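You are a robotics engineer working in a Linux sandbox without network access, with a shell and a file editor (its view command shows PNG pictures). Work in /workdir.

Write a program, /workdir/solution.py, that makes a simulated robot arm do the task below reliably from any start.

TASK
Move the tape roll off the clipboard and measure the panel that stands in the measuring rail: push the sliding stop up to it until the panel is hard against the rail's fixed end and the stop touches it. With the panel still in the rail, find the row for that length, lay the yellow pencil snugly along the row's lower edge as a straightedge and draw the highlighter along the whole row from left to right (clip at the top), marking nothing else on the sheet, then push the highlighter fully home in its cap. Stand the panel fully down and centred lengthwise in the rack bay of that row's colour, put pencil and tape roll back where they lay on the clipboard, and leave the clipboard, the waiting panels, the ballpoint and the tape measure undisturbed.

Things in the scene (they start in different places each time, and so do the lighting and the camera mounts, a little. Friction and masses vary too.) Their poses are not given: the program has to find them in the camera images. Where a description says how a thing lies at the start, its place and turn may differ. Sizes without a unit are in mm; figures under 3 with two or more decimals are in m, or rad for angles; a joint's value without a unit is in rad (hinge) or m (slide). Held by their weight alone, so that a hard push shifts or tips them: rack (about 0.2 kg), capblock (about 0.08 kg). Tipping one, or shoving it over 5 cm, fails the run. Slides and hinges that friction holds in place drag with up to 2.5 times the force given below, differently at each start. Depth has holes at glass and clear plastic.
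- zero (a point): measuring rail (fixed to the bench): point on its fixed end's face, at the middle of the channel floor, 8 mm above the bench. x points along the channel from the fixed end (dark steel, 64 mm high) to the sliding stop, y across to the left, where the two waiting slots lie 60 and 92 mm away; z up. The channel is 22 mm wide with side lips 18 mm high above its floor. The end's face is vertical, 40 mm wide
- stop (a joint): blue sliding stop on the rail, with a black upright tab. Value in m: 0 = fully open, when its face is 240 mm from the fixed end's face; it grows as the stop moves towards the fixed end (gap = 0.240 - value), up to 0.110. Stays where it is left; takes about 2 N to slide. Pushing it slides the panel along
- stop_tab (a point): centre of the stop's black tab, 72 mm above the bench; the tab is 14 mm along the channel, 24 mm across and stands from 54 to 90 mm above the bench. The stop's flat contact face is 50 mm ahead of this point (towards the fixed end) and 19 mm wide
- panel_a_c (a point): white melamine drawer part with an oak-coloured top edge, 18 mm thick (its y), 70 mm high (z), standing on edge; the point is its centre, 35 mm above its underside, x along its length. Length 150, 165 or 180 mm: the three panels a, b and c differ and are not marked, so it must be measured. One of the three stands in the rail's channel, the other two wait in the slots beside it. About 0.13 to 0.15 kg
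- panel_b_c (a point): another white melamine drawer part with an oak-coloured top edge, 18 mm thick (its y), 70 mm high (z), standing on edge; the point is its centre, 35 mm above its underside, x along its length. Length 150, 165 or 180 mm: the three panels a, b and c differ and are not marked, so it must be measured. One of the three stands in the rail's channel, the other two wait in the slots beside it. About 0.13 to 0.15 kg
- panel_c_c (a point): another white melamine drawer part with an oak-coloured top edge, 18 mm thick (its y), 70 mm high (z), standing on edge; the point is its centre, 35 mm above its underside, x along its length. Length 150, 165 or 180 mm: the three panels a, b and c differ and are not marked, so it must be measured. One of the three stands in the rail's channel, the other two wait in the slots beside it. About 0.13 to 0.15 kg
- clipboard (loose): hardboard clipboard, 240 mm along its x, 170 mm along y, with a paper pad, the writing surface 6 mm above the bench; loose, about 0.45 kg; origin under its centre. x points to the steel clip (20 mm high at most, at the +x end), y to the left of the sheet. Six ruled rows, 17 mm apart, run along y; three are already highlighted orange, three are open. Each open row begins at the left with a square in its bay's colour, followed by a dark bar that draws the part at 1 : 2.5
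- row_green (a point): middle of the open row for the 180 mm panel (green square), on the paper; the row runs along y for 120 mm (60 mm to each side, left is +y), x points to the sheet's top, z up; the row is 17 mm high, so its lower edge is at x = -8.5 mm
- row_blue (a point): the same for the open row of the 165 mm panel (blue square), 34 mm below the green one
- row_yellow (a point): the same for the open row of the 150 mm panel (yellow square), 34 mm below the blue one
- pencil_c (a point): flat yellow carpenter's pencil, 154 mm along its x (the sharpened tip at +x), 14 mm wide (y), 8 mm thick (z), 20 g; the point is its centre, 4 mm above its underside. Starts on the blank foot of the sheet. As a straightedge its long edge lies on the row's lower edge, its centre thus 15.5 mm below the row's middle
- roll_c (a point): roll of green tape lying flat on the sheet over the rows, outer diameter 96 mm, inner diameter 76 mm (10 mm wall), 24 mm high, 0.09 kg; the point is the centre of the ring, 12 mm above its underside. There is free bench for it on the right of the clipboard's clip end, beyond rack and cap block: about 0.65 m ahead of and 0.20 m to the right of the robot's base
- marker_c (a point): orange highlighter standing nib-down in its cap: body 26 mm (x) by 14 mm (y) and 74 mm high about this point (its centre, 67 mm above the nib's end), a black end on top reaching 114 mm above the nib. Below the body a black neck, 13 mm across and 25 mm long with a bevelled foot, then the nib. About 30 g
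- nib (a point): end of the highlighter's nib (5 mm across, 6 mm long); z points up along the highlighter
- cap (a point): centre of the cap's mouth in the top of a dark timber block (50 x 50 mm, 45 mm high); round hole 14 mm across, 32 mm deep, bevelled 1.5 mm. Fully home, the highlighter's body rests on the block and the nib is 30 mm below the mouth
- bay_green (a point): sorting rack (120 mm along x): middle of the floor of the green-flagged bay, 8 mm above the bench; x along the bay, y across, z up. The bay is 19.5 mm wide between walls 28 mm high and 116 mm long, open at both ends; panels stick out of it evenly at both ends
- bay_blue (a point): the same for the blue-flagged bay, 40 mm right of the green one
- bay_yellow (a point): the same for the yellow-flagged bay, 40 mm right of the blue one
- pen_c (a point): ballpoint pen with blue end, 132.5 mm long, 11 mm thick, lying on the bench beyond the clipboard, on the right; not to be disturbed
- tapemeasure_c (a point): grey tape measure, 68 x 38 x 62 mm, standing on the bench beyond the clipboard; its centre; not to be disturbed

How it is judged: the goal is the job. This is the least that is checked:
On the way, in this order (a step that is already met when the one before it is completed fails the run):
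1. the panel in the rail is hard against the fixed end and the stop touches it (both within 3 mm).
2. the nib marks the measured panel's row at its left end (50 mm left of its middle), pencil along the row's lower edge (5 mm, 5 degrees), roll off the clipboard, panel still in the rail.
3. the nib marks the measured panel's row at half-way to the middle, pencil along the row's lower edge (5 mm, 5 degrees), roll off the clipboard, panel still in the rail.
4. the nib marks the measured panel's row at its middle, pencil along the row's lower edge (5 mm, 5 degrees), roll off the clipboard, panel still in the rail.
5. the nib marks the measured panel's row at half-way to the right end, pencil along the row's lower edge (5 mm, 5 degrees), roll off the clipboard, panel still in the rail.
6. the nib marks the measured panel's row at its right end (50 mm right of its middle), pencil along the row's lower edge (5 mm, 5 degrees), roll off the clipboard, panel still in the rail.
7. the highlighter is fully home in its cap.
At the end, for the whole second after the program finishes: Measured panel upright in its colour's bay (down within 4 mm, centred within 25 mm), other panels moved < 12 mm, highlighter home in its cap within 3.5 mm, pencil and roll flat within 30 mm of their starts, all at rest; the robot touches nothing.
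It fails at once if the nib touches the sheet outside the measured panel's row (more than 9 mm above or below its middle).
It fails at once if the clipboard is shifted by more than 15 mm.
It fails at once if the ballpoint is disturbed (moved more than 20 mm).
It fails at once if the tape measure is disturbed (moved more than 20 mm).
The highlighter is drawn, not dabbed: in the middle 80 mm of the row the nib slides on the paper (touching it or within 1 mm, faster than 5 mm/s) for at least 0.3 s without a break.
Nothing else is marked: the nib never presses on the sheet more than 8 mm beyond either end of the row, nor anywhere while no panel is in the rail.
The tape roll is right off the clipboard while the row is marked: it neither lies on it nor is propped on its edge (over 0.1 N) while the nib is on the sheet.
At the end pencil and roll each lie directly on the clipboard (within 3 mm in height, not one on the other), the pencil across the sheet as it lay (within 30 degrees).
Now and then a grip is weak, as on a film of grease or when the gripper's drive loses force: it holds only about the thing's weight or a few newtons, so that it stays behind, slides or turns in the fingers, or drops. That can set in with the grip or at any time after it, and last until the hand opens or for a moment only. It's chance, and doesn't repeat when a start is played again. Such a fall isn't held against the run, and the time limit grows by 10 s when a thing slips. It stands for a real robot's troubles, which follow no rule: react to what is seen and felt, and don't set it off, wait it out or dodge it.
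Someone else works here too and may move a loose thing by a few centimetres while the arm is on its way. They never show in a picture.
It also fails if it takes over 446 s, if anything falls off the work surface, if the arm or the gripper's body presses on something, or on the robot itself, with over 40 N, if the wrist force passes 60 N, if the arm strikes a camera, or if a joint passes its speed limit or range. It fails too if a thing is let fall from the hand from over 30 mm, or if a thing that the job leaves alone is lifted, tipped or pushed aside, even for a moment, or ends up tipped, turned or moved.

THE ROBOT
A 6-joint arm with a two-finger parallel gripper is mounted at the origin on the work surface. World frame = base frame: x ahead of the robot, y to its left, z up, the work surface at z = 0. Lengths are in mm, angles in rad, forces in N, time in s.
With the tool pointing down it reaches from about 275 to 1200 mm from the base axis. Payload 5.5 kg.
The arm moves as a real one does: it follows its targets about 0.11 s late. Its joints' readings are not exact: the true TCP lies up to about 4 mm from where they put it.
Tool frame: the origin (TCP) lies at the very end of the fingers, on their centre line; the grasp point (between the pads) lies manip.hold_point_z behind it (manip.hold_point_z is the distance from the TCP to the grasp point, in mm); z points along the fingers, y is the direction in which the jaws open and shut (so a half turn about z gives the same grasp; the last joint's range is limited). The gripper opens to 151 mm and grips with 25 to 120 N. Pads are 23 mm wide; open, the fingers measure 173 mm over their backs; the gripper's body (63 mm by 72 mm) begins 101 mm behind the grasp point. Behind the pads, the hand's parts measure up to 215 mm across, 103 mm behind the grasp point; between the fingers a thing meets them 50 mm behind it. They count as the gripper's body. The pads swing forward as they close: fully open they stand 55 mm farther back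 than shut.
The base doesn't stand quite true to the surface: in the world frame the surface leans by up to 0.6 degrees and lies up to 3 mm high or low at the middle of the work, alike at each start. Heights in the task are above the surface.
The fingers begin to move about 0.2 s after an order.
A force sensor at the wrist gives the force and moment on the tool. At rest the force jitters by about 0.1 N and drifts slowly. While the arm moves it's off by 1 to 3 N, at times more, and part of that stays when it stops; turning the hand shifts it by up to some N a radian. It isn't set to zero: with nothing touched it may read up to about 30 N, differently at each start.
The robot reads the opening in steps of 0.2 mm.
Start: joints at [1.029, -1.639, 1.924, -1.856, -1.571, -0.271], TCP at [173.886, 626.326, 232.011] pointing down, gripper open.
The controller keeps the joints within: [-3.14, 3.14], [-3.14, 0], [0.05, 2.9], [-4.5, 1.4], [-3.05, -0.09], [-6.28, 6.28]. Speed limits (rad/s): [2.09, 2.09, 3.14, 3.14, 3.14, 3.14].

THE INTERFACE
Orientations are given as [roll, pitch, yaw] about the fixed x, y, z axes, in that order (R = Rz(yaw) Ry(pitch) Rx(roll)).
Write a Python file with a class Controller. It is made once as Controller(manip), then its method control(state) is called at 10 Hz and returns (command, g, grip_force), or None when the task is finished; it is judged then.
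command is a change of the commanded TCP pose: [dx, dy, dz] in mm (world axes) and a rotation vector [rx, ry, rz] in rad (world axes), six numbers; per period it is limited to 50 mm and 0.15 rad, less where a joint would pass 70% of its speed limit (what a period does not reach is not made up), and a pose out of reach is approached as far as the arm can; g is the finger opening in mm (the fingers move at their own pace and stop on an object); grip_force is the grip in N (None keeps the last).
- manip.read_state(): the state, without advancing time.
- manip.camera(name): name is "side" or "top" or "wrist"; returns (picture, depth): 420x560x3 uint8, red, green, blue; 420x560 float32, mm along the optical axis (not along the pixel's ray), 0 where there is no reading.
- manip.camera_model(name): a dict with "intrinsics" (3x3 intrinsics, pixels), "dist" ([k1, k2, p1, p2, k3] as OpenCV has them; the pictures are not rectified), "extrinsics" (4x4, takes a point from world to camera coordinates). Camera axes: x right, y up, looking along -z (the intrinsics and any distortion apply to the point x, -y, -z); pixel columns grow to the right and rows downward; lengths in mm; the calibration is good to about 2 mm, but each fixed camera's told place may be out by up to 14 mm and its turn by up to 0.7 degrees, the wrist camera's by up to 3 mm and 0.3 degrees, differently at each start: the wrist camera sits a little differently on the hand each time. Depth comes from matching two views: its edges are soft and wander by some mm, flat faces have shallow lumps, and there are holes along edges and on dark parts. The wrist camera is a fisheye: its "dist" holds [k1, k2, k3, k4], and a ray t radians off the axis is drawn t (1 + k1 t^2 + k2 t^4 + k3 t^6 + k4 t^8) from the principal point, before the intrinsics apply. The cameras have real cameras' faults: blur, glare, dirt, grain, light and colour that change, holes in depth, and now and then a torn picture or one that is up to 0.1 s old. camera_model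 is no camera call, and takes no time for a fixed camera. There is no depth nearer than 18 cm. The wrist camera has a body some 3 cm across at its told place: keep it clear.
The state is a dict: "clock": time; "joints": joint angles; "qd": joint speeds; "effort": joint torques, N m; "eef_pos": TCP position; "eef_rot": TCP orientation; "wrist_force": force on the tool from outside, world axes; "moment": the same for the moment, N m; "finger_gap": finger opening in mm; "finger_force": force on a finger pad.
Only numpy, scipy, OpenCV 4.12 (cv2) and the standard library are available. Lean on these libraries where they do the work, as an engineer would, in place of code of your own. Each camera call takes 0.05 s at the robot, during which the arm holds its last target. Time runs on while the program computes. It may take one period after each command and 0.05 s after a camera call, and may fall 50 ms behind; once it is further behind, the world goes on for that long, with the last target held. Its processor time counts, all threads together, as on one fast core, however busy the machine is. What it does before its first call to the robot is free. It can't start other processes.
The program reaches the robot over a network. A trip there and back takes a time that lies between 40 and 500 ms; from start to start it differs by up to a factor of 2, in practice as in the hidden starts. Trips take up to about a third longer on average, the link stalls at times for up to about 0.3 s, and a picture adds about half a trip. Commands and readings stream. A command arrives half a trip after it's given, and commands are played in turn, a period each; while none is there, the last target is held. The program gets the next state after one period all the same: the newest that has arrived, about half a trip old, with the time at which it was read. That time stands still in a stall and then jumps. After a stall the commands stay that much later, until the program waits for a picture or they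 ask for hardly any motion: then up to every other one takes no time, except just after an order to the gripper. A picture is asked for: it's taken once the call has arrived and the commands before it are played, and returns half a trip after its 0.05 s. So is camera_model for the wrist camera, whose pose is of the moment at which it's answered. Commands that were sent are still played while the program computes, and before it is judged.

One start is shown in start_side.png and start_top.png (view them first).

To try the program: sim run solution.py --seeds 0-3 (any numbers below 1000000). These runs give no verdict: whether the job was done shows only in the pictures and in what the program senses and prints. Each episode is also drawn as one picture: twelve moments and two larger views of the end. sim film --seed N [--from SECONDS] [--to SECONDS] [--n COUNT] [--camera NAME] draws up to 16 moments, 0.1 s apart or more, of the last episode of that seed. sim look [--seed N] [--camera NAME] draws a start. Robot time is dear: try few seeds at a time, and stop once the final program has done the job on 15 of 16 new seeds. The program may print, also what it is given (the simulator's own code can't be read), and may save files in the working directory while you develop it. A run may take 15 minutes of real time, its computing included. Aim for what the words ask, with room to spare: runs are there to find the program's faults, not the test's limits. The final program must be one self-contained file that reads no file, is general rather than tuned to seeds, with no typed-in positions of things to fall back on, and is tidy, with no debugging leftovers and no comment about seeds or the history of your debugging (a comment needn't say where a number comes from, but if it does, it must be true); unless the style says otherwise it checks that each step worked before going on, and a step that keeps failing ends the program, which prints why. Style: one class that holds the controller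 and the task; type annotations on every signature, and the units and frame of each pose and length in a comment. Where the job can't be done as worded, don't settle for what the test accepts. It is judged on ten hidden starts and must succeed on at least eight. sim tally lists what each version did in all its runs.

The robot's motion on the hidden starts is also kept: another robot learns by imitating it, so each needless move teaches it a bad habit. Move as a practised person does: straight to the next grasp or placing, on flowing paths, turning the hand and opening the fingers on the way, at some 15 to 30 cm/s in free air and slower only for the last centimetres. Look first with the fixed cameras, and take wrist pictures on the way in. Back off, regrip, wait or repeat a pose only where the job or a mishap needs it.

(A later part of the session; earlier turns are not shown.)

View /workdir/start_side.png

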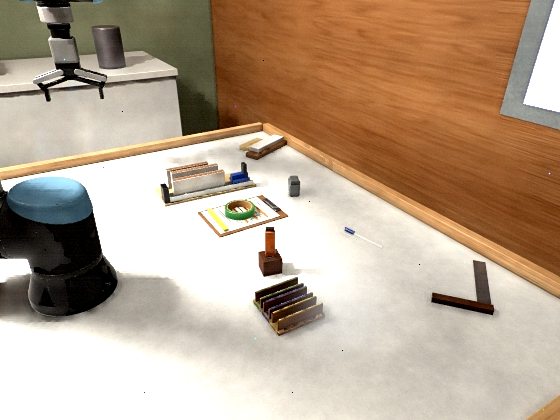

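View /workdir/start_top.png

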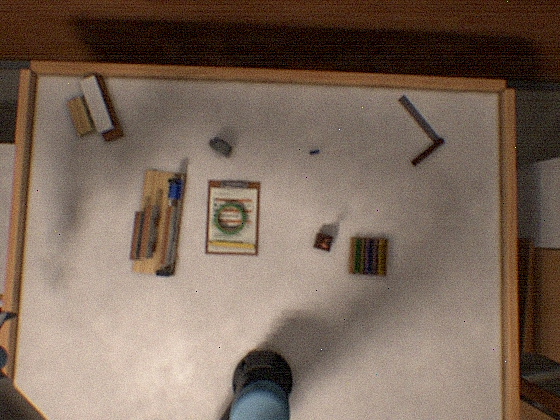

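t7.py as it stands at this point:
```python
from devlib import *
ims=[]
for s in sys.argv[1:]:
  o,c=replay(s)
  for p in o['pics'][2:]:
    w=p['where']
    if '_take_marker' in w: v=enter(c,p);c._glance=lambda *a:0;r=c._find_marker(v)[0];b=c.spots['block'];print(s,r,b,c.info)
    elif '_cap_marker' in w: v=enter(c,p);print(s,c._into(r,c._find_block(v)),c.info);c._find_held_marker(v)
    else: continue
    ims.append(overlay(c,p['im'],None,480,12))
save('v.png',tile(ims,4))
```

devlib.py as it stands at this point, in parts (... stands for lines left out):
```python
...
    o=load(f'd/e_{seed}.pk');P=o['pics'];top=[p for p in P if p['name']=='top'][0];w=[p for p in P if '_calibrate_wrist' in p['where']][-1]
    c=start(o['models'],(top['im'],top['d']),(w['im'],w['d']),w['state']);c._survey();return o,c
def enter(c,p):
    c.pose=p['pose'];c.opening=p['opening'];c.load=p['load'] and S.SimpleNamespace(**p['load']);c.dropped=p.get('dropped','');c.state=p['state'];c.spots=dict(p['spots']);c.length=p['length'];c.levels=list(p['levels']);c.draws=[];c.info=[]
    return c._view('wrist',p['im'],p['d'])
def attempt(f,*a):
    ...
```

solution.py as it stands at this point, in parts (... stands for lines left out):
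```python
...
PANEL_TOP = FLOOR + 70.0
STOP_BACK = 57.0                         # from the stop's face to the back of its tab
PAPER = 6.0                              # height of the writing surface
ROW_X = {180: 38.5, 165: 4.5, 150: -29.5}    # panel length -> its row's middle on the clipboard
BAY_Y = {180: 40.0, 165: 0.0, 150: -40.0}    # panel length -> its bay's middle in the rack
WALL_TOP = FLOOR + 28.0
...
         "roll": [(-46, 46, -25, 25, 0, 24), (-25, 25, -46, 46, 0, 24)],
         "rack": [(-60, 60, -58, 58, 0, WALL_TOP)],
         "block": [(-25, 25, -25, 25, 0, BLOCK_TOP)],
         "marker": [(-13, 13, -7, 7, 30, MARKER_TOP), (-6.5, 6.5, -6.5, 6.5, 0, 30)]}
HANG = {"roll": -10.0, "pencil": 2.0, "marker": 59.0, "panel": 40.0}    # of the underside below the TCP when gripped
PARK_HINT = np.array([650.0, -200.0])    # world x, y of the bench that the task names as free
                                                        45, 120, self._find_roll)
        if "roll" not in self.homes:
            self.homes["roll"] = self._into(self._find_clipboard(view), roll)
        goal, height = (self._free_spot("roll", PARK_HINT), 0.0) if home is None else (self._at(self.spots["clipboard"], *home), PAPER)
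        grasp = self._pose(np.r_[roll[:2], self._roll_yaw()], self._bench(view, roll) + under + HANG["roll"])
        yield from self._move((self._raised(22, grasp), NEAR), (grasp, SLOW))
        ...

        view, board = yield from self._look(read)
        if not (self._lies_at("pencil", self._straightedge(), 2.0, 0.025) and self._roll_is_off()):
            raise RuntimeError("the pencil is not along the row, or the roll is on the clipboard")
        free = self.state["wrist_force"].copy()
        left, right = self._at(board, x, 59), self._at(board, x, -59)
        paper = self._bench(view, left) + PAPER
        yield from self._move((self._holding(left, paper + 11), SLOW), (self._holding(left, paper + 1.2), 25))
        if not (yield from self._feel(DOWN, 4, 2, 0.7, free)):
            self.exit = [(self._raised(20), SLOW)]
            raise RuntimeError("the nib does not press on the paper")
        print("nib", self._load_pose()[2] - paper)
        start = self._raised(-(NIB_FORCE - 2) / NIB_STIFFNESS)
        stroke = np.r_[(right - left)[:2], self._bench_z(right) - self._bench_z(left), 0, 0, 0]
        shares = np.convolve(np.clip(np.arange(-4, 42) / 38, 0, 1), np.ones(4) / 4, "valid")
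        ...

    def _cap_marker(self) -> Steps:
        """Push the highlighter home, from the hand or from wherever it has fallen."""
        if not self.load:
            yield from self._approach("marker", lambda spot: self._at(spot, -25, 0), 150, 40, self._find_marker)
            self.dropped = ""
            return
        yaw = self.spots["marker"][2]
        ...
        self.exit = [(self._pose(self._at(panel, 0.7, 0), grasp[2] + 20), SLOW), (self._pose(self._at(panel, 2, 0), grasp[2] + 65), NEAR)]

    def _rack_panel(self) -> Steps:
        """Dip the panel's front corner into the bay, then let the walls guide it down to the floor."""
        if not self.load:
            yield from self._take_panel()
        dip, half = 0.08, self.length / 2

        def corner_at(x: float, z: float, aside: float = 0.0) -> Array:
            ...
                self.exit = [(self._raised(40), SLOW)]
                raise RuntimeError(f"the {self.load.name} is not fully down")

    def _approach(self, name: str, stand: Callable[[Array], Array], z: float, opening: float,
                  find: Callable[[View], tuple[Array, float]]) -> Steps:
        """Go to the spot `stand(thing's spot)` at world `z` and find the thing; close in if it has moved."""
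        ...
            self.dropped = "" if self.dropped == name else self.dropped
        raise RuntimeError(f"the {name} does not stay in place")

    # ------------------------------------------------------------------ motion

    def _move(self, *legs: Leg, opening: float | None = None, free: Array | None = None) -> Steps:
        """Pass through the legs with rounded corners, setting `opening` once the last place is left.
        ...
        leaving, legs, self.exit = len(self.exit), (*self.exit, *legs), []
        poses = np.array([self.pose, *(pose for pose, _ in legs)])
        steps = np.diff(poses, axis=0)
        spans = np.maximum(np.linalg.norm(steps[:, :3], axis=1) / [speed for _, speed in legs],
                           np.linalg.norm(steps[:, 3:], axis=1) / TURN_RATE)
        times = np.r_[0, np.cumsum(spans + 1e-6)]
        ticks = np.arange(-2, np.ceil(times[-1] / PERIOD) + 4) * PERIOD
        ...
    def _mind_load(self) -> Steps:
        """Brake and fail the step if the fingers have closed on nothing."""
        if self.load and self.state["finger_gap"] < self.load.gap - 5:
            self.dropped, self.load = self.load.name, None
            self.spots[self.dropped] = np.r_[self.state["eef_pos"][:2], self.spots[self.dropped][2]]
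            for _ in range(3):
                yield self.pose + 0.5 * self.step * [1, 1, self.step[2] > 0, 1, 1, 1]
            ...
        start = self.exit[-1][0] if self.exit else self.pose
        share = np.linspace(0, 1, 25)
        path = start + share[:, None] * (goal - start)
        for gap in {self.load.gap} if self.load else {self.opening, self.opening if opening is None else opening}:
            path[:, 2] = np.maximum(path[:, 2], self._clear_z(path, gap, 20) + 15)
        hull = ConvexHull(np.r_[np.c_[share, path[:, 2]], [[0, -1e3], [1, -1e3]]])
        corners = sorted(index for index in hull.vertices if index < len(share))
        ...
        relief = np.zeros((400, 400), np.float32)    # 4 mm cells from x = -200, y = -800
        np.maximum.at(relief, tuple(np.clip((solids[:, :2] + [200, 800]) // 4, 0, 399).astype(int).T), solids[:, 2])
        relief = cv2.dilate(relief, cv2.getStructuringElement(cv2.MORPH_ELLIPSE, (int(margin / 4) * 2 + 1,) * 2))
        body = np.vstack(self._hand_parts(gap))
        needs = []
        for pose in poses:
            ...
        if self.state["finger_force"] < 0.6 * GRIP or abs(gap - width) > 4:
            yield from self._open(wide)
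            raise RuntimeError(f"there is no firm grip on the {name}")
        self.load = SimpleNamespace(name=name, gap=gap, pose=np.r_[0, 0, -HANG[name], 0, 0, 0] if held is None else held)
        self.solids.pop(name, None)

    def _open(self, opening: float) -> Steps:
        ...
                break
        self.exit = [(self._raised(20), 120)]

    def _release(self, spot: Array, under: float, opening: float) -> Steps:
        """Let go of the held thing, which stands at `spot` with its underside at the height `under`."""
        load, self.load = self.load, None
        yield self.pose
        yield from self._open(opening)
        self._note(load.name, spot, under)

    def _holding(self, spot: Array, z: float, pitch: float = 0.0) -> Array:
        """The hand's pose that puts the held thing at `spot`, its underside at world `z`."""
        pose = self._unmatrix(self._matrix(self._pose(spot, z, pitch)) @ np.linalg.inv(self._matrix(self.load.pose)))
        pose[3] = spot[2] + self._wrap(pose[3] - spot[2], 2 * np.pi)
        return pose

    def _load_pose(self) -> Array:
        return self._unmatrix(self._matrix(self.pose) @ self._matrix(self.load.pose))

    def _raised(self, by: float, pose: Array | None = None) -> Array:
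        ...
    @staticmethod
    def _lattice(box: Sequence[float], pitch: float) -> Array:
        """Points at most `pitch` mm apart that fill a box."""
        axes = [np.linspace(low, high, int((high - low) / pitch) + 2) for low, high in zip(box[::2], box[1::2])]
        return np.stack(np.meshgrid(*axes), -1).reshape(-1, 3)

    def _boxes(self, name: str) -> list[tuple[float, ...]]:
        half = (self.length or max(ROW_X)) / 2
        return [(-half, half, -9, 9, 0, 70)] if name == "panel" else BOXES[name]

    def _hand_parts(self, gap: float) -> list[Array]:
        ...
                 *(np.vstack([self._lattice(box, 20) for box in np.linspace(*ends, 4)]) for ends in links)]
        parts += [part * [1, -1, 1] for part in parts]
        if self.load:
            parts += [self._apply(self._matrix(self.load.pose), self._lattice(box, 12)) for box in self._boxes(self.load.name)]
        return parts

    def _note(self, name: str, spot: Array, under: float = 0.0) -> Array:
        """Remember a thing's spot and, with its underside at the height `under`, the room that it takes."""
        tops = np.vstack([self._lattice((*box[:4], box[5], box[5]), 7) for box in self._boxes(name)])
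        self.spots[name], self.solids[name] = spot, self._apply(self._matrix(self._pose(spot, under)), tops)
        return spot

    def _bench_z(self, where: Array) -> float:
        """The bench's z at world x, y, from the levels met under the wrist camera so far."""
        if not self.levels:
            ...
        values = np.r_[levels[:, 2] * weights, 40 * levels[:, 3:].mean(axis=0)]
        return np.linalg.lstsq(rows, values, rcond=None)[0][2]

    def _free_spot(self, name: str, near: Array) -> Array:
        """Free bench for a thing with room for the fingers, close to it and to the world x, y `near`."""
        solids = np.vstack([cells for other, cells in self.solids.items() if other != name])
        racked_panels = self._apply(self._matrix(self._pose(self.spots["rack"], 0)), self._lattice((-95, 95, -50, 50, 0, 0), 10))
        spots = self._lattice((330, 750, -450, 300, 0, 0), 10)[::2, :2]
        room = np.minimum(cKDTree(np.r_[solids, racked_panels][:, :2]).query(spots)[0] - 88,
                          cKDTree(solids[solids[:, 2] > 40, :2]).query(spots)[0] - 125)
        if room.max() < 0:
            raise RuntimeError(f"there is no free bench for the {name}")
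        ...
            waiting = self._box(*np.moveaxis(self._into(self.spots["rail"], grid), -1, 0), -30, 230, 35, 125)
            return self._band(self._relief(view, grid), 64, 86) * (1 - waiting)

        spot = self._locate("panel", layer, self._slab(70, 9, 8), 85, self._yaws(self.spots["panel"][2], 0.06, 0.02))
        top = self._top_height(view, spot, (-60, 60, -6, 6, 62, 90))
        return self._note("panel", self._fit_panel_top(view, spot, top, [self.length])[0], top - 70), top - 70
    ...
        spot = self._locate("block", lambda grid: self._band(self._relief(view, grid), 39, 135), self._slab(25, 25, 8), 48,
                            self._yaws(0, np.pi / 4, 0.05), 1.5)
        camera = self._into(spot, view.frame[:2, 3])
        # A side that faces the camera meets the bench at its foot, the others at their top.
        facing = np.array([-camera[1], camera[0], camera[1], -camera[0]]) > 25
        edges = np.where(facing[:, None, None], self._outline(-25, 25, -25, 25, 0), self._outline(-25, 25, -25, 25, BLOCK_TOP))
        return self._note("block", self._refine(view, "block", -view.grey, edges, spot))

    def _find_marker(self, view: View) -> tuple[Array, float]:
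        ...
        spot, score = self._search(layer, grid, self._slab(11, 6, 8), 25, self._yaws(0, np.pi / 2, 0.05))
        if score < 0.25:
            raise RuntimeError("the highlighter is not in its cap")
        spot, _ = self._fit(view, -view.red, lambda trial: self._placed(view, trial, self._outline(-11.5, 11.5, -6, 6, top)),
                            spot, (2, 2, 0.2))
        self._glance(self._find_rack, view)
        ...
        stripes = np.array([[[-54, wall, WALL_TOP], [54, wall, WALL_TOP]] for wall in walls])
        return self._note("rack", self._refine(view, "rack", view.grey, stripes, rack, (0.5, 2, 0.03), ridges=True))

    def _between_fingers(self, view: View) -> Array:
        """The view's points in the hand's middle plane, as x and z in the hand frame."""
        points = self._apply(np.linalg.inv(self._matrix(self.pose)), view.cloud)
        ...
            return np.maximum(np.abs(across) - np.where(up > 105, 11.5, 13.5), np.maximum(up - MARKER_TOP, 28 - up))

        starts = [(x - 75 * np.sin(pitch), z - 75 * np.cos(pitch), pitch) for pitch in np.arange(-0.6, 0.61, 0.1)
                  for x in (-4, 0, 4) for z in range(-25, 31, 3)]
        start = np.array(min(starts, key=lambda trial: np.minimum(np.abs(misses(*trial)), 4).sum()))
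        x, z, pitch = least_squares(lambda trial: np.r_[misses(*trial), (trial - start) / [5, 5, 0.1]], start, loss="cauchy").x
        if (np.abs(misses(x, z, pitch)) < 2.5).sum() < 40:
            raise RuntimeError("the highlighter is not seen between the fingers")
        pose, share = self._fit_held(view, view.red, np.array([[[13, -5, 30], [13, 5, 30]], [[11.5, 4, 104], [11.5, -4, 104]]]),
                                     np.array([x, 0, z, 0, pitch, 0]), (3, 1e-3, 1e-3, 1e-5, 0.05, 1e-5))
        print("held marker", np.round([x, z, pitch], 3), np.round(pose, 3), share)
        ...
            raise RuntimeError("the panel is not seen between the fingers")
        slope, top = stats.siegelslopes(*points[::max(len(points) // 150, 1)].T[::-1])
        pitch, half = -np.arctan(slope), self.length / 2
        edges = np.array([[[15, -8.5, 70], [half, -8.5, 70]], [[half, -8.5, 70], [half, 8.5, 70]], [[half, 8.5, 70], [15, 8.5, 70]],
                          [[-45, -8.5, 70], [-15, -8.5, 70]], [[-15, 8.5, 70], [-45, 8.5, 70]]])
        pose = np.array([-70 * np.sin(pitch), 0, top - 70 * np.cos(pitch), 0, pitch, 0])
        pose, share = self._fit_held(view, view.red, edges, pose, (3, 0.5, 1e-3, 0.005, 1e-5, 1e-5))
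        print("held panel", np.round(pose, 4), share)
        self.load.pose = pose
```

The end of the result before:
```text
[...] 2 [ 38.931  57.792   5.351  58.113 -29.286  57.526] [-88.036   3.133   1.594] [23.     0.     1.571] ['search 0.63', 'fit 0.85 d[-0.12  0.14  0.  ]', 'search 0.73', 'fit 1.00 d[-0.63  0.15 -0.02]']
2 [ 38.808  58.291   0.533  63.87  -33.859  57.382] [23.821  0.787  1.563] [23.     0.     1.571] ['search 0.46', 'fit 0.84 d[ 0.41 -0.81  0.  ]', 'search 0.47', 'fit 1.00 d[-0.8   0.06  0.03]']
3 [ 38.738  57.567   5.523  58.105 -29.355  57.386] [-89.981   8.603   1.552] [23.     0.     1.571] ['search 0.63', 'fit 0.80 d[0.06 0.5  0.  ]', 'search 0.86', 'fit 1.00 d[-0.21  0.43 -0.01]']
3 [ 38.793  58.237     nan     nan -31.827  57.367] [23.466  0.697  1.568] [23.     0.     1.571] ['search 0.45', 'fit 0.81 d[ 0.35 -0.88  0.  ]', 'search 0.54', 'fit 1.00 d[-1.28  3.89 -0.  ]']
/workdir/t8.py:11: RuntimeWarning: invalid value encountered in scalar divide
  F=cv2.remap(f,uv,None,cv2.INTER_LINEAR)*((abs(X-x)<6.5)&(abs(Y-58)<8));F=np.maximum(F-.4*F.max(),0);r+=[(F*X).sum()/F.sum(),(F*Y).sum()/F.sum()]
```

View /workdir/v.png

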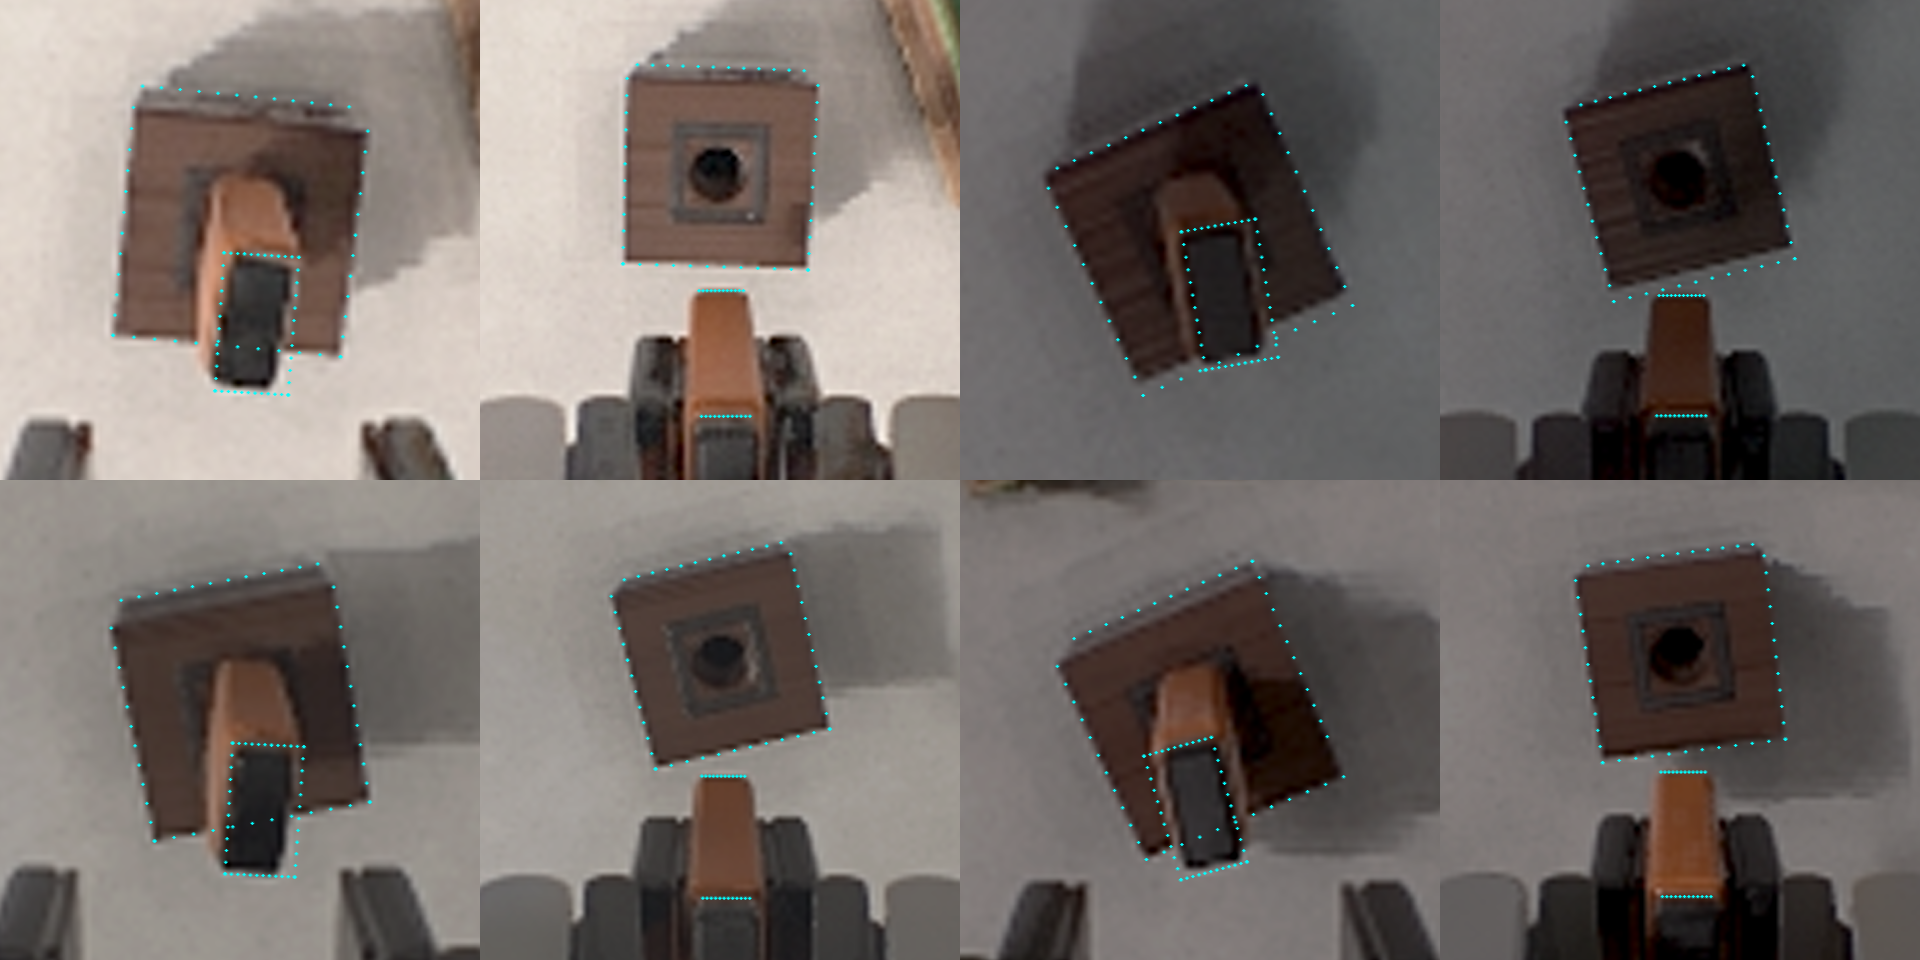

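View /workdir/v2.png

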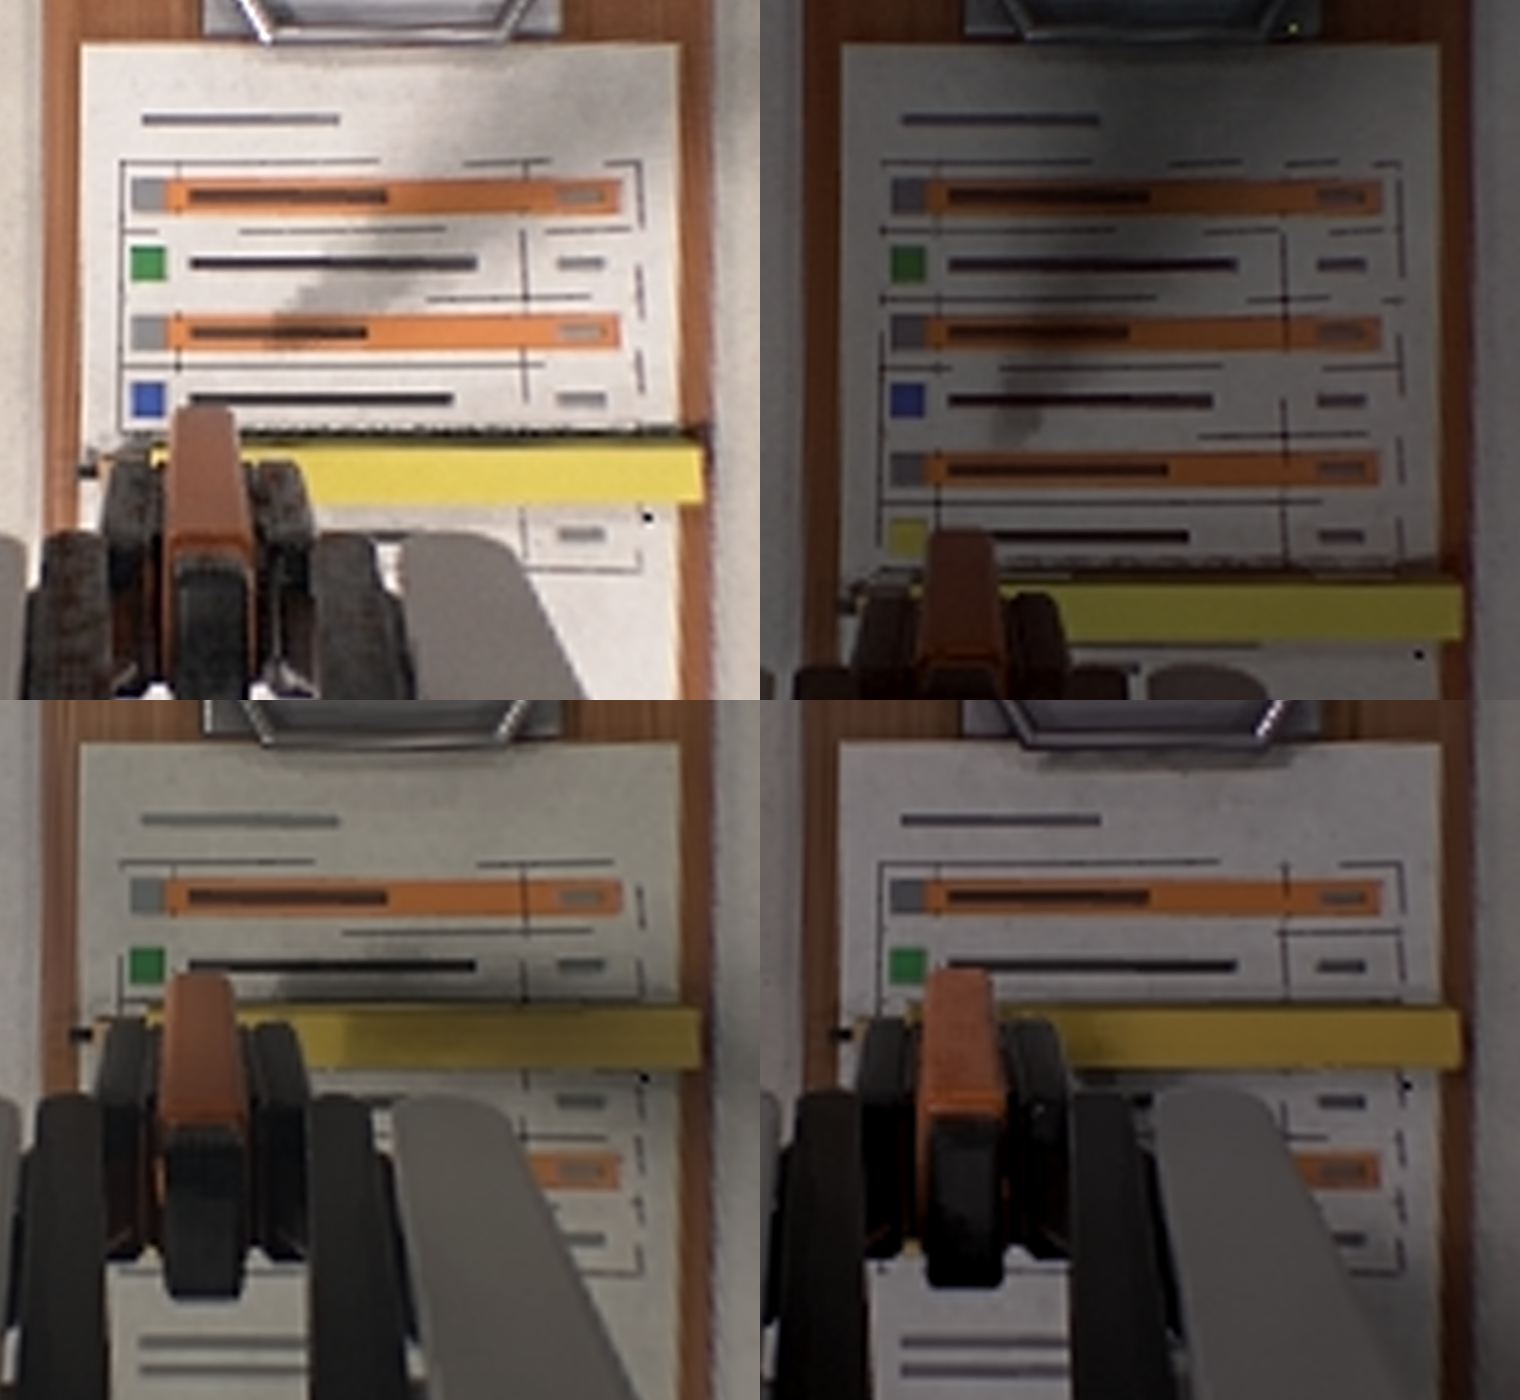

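```bash
cd /workdir; cp solution.py v2.py; cat > ed.py <<'E'
s=open('/workdir/solution.py').read()
def between(a,b,new):
    global s
    i=s.index(a);j=s.index(b,i);s=s[:i]+new+s[j:]
def rep(a,b):
    global s
    assert a in s,a
    s=s.replace(a,b)
def done(): open('/workdir/solution.py','w').write(s)
E
cat > e1.py <<'E'
exec(open('ed.py').read())
rep("{180: 38.5, 165: 4.5, 150: -29.5} ","{180: 39.0, 165: 5.0, 150: -29.0} ")
between('''         "marker": [(-13, 13''','PARK_HINT','''         "marker": [(-13, 13, -7, 7, 30, MARKER_TOP), (-6.5, 6.5, -6.5, 6.5, 0, 30)],
         "fallen marker": [(-47, 67, -13, 13, -7, 7)]}    # origin in the body's middle, x to the nib
HANG = {"roll": -10.0, "pencil": 2.0, "marker": 59.0, "panel": 33.0}    # underside below the TCP when gripped
SLIDE = {"roll": 10.0, "marker": 32.0, "panel": 28.0}    # extra clearance, as they may slide down in the fingers
''')
rep("TRIES = 4","LEAN = np.pi / 4                         # the hand leans this far each way to turn a fallen thing upright\nTRIES = 4")
rep('''        print("nib", self._load_pose()[2] - paper)
        start = self._raised(-(NIB_FORCE - 2) / NIB_STIFFNESS)''','''        print("nib", self._load_z() - paper)
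        start = self._raised(-NIB_FORCE / NIB_STIFFNESS)''')
rep('''            raise RuntimeError("the pencil is not along the row, or the roll is on the clipboard")
''','''            raise RuntimeError("the pencil is not along the row, or the roll is on the clipboard")
        if abs(self.load.pose[2] + HANG["marker"]) > 25 or abs(self.load.pose[4]) > 0.15:
            raise RuntimeError("the highlighter has slipped too far to draw with")
''')
rep('''        if not self.load:
            yield from self._approach("marker", lambda spot: self._at(spot, -25, 0), 150, 40, self._find_marker)
            self.dropped = ""
            return
''','''        if self.dropped == "marker":
            yield from self._recover("marker", self._find_marker, self._right_marker)
        if not self.load:
            return
''')
rep('''        if not self.load:
            yield from self._take_panel()
''','''        if self.dropped == "panel":
            yield from self._recover("panel", self._find_panel, self._right_panel)
        if not self.load:
            yield from self._take_panel()
''')
rep('''"""Dip the panel's front corner into the bay, then let the walls guide it down to the floor."""''','''"""Dip the panel's front end into the bay, then level it, so that the walls guide it down."""''')
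between("        dip, half = 0.08","    def _approach",'''        dip = 0.1
        for aside in (0.0, 0.9, -0.9, 1.8, -1.8):
            # Seen a little askew, the walls cross the pixel columns and are located more finely.
            above = self._at(self.spots["rack"], -20, BAY_Y[self.length], 0.12)
            yield from self._travel(self._holding(above, self._bench_z(above) + WALL_TOP + 15))
            view, rack = yield from self._look(lambda view: (self._find_held_panel(view), view, self._find_rack(view))[1:])
            free = self.state["wrist_force"].copy()
            bay = self._at(rack, 0, BAY_Y[self.length] + aside)
            mouth = self._bench(view, self._at(bay, 58, 0)) + WALL_TOP + 58 * dip
            yield from self._move((self._holding(bay, mouth + 10, dip), 100), (self._holding(bay, mouth - 2.5, dip), 25))
            if not (yield from self._feel(DOWN, 0.3, 2, 1.0, free)):
                break
            print("Trying again: the panel sits on a wall of the bay")
            self.exit = [(self._raised(10), SLOW)]
        else:
            raise RuntimeError("the panel does not enter its bay")
        home = self._bench(view, bay) + FLOOR
        level = (home - self._bench(view, self._at(bay, 100, 0)) - FLOOR) / 100
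        yield from self._move((self._holding(bay, home + 18, level), 25), (self._holding(bay, home + 7, level), 40),
                              (self._holding(bay, home + 1.2, level), 20), free=free)
        yield from self._seat(home, free, self._find_held_panel)
        yield from self._release(bay, FLOOR, 28)
        self.exit = [(self._raised(48), NEAR)]

    def _seat(self, home: float, free: Array, find_held: Callable[[View], None]) -> Steps:
        """Press the held thing down until it rests with its underside at world z = `home`."""
        felt = yield from self._feel(DOWN, 4, 5, 0.7, free)
        print("seat", felt, self._load_z() - home)
        if not felt or abs(self._load_z() - home) > 2:
            yield from self._look(find_held)
            if abs(self._load_z() - home) > 2.5:
                self.exit = [(self._raised(40), SLOW)]
                raise RuntimeError(f"the {self.load.name} is not fully down")

''')
rep('''    # ------------------------------------------------------------------ motion
''','''    # ------------------------------------------------------------------ after a fall

    def _recover(self, name: str, find_upright: Callable[[View], Any], right: Callable[[Array], Steps]) -> Steps:
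        """Look for a dropped thing; if it has fallen over, take it to free bench and stand it up."""
        fallen = "fallen " + name

        def read(view: View) -> tuple[Array, float, float] | None:
            with suppress(RuntimeError):
                find_upright(view)
                return None
            return self._find_fallen(view, name)

        yield from self._travel(self._pose(self._at(self.spots[name], -50, 0), 170), opening=40)
        if (yield from self._look(read)):
            yield from self._travel(self._pose(self._at(self.spots[name], -40, 0), 90), opening=100 if name == "panel" else 50)
            _, (lying, width, thickness) = yield from self._look(lambda view: (view, self._find_fallen(view, name)))
            spot = self._free_spot(name, lying[:2], 115 if name == "panel" else 90, 190)
            # Lying across the arm's reach, it can be gripped and turned without the hand leaning towards the base.
            across = np.arctan2(spot[1], spot[0]) + np.pi / 2
            spot[2] = across + np.pi * (np.cos(lying[3] - across) < 0) * (-1 if across > 0 else 1)
            lying[3] = spot[2] + self._wrap(lying[3] - spot[2], 2 * np.pi)
            grasp = self._pose(lying[[0, 1, 3]], lying[2] + thickness / 2 - min(thickness - 4, 14) - self._pad_back(width))
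            grasp[3] = self.pose[3] + self._wrap(grasp[3] - self.pose[3], np.pi)
            spot[2] += np.round((grasp[3] - lying[3]) / (2 * np.pi)) * 2 * np.pi
            yield from self._shift(fallen, lying, grasp, width, self._pose(spot, self._bench_z(spot) + thickness / 2))
            yield from right(spot)
        self.dropped = ""

    def _leaning_grasp(self, lying: Array, width: float, thickness: float) -> Array:
        """The hand's pose, leaning back, that grips a thing lying flat on the bench at its middle."""
        tips = self._pose(self._at(lying[[0, 1, 3]], 4, 0), lying[2] - thickness / 2 + 2.5 + 11.5 * np.sin(LEAN), -LEAN)
        return tips - np.r_[self._rotation(tips).apply([0, 0, self._pad_back(width)]), 0, 0, 0]

    def _right_marker(self, spot: Array) -> Steps:
        """Turn the highlighter lying at `spot` nib down and let it into its cap."""
        block = self.spots["block"]
        yield from self._travel(self._pose(self._at(spot, -40, 0), 60), opening=50)
        lying, width, thickness = yield from self._look(lambda view: self._find_fallen(view, "marker"))
        yield from self._grip("fallen marker", lying, self._leaning_grasp(lying, width, thickness), width)
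        yaw = np.arctan2(block[1], block[0])
        yaw += np.copysign(1.0, spot[2] - yaw)
        nib_down, home = np.pi / 2, self._bench_z(block) + NIB_HOME + 67
        yield from self._travel(self._holding(self._at(np.r_[block[:2], yaw], -25, 0), home + 55, nib_down))
        view, block = yield from self._look(lambda view: (view, self._find_block(view)))
        free = self.state["wrist_force"].copy()
        spot, home = np.r_[block[:2], yaw], self._bench(view, block) + NIB_HOME + 67
        yield from self._move((self._holding(spot, home + 42, nib_down), SLOW), (self._holding(spot, home + 31, nib_down), 25))
        yield from self._feel(DOWN, 30, 8, 2.0, free)
        yield from self._release(spot, NIB_HOME, 50)
        self.exit = [(self._raised(75), NEAR)]
        self.spots["marker"] = np.r_[block[:2], 0.0]
        yield from self._approach("marker", lambda spot: self._at(spot, -25, 0), 150, 40, self._find_marker)

    def _right_panel(self, spot: Array) -> Steps:
        """Turn the panel lying at `spot` onto its end, and from there onto its underside."""
        outward, half = np.arctan2(spot[1], spot[0]), self.length / 2
        side = np.sign(np.sin(outward - spot[2]))
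        yield from self._travel(self._pose(self._at(spot, -60, 170 * side), 70), opening=100)
        view, (lying, width, thickness) = yield from self._look(lambda view: (view, self._find_fallen(view, "panel")))
        face = self._placed(view, lying[[0, 1, 3]], self._lattice((-55, 55, 35 * side, 35 * side, 5, 13), 4))
        columns, rows = np.round(self._project(view.lens, view.frame, face)).astype(int).T
        oak = side if np.median((view.red / view.grey)[rows, columns]) > 0.12 else -side
        print("oak", oak, side, np.median((view.red / view.grey)[rows, columns]))
        on_end = self._pose(np.r_[spot[:2], outward], self._bench_z(spot) + half, np.pi / 2)
        yield from self._shift("fallen panel", lying, self._leaning_grasp(lying, width, thickness), width, on_end)
        # From here on in the panel's own frame: its underside faces away from the hand.
        stand = np.r_[spot[:2], outward - oak * np.pi / 2]
        yield from self._shift("panel", self._pose(self._at(stand, 35, 0), on_end[2], -np.pi / 2),
                               self._pose(self._at(stand, -8, 0), on_end[2] - 12, -LEAN), 18, self._pose(stand, self._bench_z(spot)))
        self.spots["panel"] = np.r_[spot[:2], self._wrap(stand[2], np.pi)]

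    def _grip(self, name: str, thing: Array, grasp: Array, width: float) -> Steps:
        """Come down to the hand's pose `grasp` and grip the thing, `width` mm wide, whose pose is `thing`."""
        yield from self._travel(self._raised(35, grasp), (self._raised(25, grasp), NEAR), (grasp, 40), opening=width + 28)
        yield from self._close(name, width, width - 9, self._unmatrix(np.linalg.inv(self._matrix(grasp)) @ self._matrix(thing)))
        self.exit = [(self._raised(15), SLOW)]

    def _shift(self, name: str, thing: Array, grasp: Array, width: float, goal: Array) -> Steps:
        """Grip a thing and set it down gently on the bench in the pose `goal`."""
        yield from self._grip(name, thing, grasp, width)
        place = self._holding(goal[[0, 1, 3]], goal[2], goal[4])
        yield from self._travel(self._raised(25, place), (self._raised(15, place), 100), (self._raised(3, place), 30))
        yield from self._hold(8)
        yield from self._feel(DOWN, 5, 2.5, 0.8, self.state["wrist_force"].copy())
        yield from self._release(goal[[0, 1, 3]], goal[2] - self._bench_z(goal), width + 28, goal[4])

    # ------------------------------------------------------------------ motion
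''')
rep('''        spans = np.maximum(np.linalg.norm(steps[:, :3], axis=1) / [speed for _, speed in legs],
                           np.linalg.norm(steps[:, 3:], axis=1) / TURN_RATE)''','''        # Leaning, and turning while leaning, swing the whole wrist about the TCP: those go slower.
        swing = np.hypot(steps[:, 3] * (1 + 2 * np.abs(poses[:, 4]).max()), 2.5 * steps[:, 4])
        spans = np.maximum(np.linalg.norm(steps[:, :3], axis=1) / [speed for _, speed in legs], swing / TURN_RATE)''')
rep('''            self.dropped, self.load = self.load.name, None
            self.spots[self.dropped] = np.r_[self.state["eef_pos"][:2], self.spots[self.dropped][2]]''','''            self.dropped, self.load = self.load.name, None
            self.spots[self.dropped] = np.r_[self.state["eef_pos"][:2], self.pose[3]]''')
rep('''self._clear_z(path, gap, 20) + 15)''','''self._clear_z(path, gap, 20) + 15 + share.clip(0, 0.2) * 5 * slide)''')
rep('''        for gap in {self.load.gap}''','''        slide = SLIDE.get(self.load.name, 0.0) if self.load else 0.0
        for gap in {self.load.gap}''')
rep("        body = np.vstack(self._hand_parts(gap))","        body = np.vstack([*self._hand_parts(gap), self.mount[:3, 3] + self._lattice((-18, 18) * 3, 20)])")
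rep('''        self.load = SimpleNamespace(name=name, gap=gap, pose=np.r_[0, 0, -HANG[name], 0, 0, 0] if held is None else held)
        self.solids.pop(name, None)''','''        self.load = SimpleNamespace(name=name.removeprefix("fallen "), shape=name, gap=gap,
                                    pose=np.r_[0, 0, -HANG[name], 0, 0, 0] if held is None else held)
        self.solids.pop(self.load.name, None)''')
rep("def _release(self, spot: Array, under: float, opening: float)","def _release(self, spot: Array, under: float, opening: float, pitch: float = 0.0)")
rep("which stands at `spot` with its underside at the height `under`","which rests at `spot` with its origin at the height `under`")
rep("self._note(load.name, spot, under)","self._note(load.shape, spot, under, pitch)")
rep("at `spot`, its underside at world `z`","at `spot`, its origin at world `z`")
rep('''    def _load_pose(self) -> Array:
        return self._unmatrix(self._matrix(self.pose) @ self._matrix(self.load.pose))''','''    def _load_z(self) -> float:
        return self._apply(self._matrix(self.pose), self.load.pose[:3])[2]''')
rep('''        return [(-half, half, -9, 9, 0, 70)] if name == "panel" else BOXES[name]''','''        return {"panel": [(-half, half, -9, 9, 0, 70)], "fallen panel": [(-half, half, -35, 35, -9, 9)], **BOXES}[name]''')
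rep("self._boxes(self.load.name)","self._boxes(self.load.shape)")
between("    def _note(","    def _bench_z",'''    def _note(self, name: str, spot: Array, under: float = 0.0, pitch: float = 0.0) -> Array:
        """Remember a thing's spot and, with its origin at the height `under`, the room that it takes."""
        body = np.vstack([self._lattice(box if pitch else (*box[:4], box[5], box[5]), 7) for box in self._boxes(name)])
        name = name.removeprefix("fallen ")
        self.spots[name], self.solids[name] = spot, self._apply(self._matrix(self._pose(spot, under, pitch)), body)
        return spot

''')
rep('''near: Array) -> Array:
        """Free bench for a thing with room for the fingers, close to it and to the world x, y `near`."""''','''near: Array, from_low: float, from_tall: float) -> Array:
        """Free bench close to a thing and to the world x, y `near`, so many mm from low and tall things."""''')
rep("self._lattice((330, 750, -450, 300, 0, 0), 10)[::2, :2]","self._lattice((250, 780, -540, 400, 0, 0), 10)[::2, :2]\n        spots = spots[np.linalg.norm(spots, axis=1) > 350]")
rep("[0] - 88,","[0] - from_low,");rep("[0] - 125)","[0] - from_tall)")
rep('self._free_spot("roll", PARK_HINT)','self._free_spot("roll", PARK_HINT, 88, 125)')
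between('''        # A side that faces the camera''','''        return self._note("block"''','''        # A side that faces the camera shows two edges close together; only the others are used.
        edges = self._outline(-25, 25, -25, 25, BLOCK_TOP)[np.array([-camera[1], camera[0], camera[1], -camera[0]]) < 25]
''')
rep("self._outline(-11.5, 11.5, -6, 6, top)","self._outline(-11, 11, -5, 5, top)")
rep("[[11.5, 4, 104], [11.5, -4, 104]]","[[11, 4, 104], [11, -4, 104]]")
rep("for z in range(-25, 31, 3)]","for z in range(-36, 31, 3)]")
rep("self._yaws(self.spots[\"panel\"][2], 0.06, 0.02))","\n                            self._yaws(self.spots[\"panel\"][2], 0.8 if self.dropped == \"panel\" else 0.1, 0.02))")
rep("85, \n","85,\n")
between("        edges = np.array([[[15, -8.5, 70]","        print(\"held panel\"",'''        pose = np.array([-70 * np.sin(pitch), 0, top - 70 * np.cos(pitch), 0, pitch, 0])
        pose, share = self._fit_held(view, view.red, np.array([[[half, -7, 70], [half, 7, 70]]]), pose, (4, 1e-3, 1e-3, 1e-5, 1e-5, 1e-5))
''')
rep('''    def _between_fingers''','''    def _find_fallen(self, view: View, name: str) -> tuple[Array, float, float]:
        """A lying highlighter's or panel's pose, and its width and thickness as it lies."""
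        others = cKDTree(np.vstack([cells[cells[:, 2] > 19] for other, cells in self.solids.items() if other != name])[:, :2])
        half, width, thickness = (self.length / 2, 70.0, 18.0) if name == "panel" else (37.0, 26.0, 14.0)

        def layer(grid: Array) -> Array:
            raised = self._band(self._relief(view, grid), thickness - 3, 48) * (others.query(grid)[0] > 6)
            return raised if name == "panel" else np.minimum(raised, self._tint(view, view.red, 0.18, grid, 18))

        shape, yaw = self._slab(half, width / 2, 10), self.spots[name][2]
        spot = self._locate(name, layer, shape, half + 25, self._yaws(yaw, np.pi / 2, 0.08), 3.0)
        grid = self._grid(spot, half + 35, 1.0)
        spot, _ = self._search(layer(grid), grid, shape, half + 25, self._yaws(spot[2], 0.1, 0.01))
        top = self._top_height(view, spot, (8 - half, half - 8, -width / 6, width / 6, 10, 50))
        if name == "marker":
            across = self._into(spot, view.points[np.abs(view.points[:, 2] - top) < 2.5, :2])
            if np.std(across[(np.abs(across) < [30, 16]).all(axis=1), 1]) < 5.8:
                width, thickness = thickness, width
            spot = self._refine(view, name, view.red, self._outline(-half, half, -width / 2, width / 2, top), spot)
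            necks = [self._placed(view, spot, self._lattice((52 * end, 52 * end + 7 * end, -3, 3, top - thickness / 2 + 5,
                                                             top - thickness / 2 + 5), 2)) for end in (1, -1)]
            ahead, behind = (ndimage.map_coordinates(view.grey, self._project(view.lens, view.frame, neck).T[::-1], order=1).mean()
                             for neck in necks)
            spot[2] += np.pi * (behind < ahead)
        self._note("fallen " + name, spot, top - thickness / 2)
        return self._pose(spot, self._bench(view, spot) + top - thickness / 2), width, thickness

    def _between_fingers''')
rep("int((high - low) / pitch) + 2","int(abs(high - low) / pitch) + 2")
done()
E
python3 e1.py; sed -i "s/S.SimpleNamespace(\*\*p\['load'\])/S.SimpleNamespace(**{'shape':p['load']['name'],**p['load']})/" devlib.py; python3 t7.py 0 1 2 3
cat > t9.py <<'E'
from devlib import *
for f in sorted(glob.glob('d/s_*')):
    o=pickle.load(open(f,'rb'));c=start(dict(top=o['top_m'],wrist=o['wrist_m']),o['top'][0],o['wrist'][0],o['st']);c._survey()
    p=c._free_spot('roll',S.PARK_HINT,88,125);c._note('roll',p);c.spots['panel']=np.array([450,50,0.]);print(p,attempt(c._free_spot,'panel',np.array([450,50.]),115,190),attempt(c._free_spot,'marker',np.array([550,-50.]),90,190))
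E
python3 t9.py
```

```text
0 [ 385.099 -194.13    -0.322] [ 385.099 -194.13    -0.299] ['search 0.64', 'fit 0.89 d[ 0.6  -0.63  0.  ]', 'search 0.69', 'fit 0.69 d[ 1.03 -1.36 -0.02]']
0 [0.161 0.057 0.023] ['search 0.65', 'fit 1.00 d[ 0.24 -1.52  0.  ]']
held marker [ -0.516 -59.184   0.015] [ -1.097   0.    -59.184   0.      0.019   0.   ] 1.0
1 [ 579.989 -109.538   -0.135] [ 579.989 -109.538    0.023] ['search 0.64', 'fit 0.90 d[-1.01 -1.54  0.02]', 'search 0.70', 'fit 0.65 d[-0.01  0.49  0.07]']
1 [ 0.051 -0.051  0.155] ['search 0.63', 'fit 1.00 d[-0.04  0.02 -0.03]']
held marker [  2.566 -59.051   0.011] [  1.263   0.    -59.051  -0.      0.023  -0.   ] 1.0
2 [ 529.277 -203.402   -0.465] [ 529.277 -203.402   -0.21 ] ['search 0.61', 'fit 0.89 d[ 0.78 -0.9  -0.01]', 'search 0.60', 'fit 0.64 d[ 1.14 -1.17  0.13]']
2 [0.15  0.173 0.254] ['search 0.70', 'fit 1.00 d[ 0.16 -1.4   0.04]']
held marker [ -0.026 -58.599   0.004] [ -1.388   0.    -58.599   0.      0.018   0.   ] 1.0
3 [ 438.094 -273.353   -0.202] [ 438.094 -273.353    0.011] ['search 0.59', 'fit 0.80 d[-0.41 -0.35  0.01]', 'search 0.67', 'fit 0.69 d[ 1.17 -0.9  -0.  ]']
3 [-0.068 -0.165  0.207] ['search 0.70', 'fit 0.98 d[-0.01 -0.07  0.  ]']
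held marker [  0.042 -58.58    0.008] [ -0.604  -0.    -58.58    0.      0.013   0.   ] 1.0
[ 642.593 -262.947    0.   ] [426.667  43.789   0.   ] [446.296  14.105   0.   ]
[ 701.481 -193.684    0.   ] [377.593  53.684   0.   ] [377.593  -5.684   0.   ]
[ 701.481 -213.474    0.   ] [387.407  53.684   0.   ] [416.852 -15.579   0.   ]
[ 652.407 -193.684    0.   ] [397.222  53.684   0.   ] [436.481 -55.158   0.   ]
[515.    -94.737   0.   ] [348.148 -94.737   0.   ] [ 377.593 -104.632    0.   ]
[ 652.407 -193.684    0.   ] [ 269.63  -233.263    0.   ] [ 662.222 -332.211    0.   ]
[ 642.593 -183.789    0.   ] [ 250.    -282.737    0.   ] [603.333 -35.368   0.   ]
[ 465.926 -154.105    0.   ] [367.778  24.      0.   ] [397.222 -25.474   0.   ]
[ 632.778 -302.526    0.   ] [ 250.    -401.474    0.   ] [357.963 -65.053   0.   ]
[ 721.111 -243.158    0.   ] [ 269.63  -223.368    0.   ] [ 269.63  -223.368    0.   ]
[ 662.222 -183.789    0.   ] [338.333  93.263   0.   ] [367.778  -5.684   0.   ]
[ 632.778 -312.421    0.   ] [ 269.63  -223.368    0.   ] [ 269.63  -223.368    0.   ]
[ 475.741 -144.211    0.   ] [377.593  43.789   0.   ] [397.222 -25.474   0.   ]
[ 652.407 -193.684    0.   ] [407.037 -65.053   0.   ] [554.259 -55.158   0.   ]
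[ 642.593 -193.684    0.   ] [ 269.63  -233.263    0.   ] [740.741  24.      0.   ]
[ 652.407 -183.789    0.   ] [ 750.556 -322.316    0.   ] [ 338.333 -302.526    0.   ]
```

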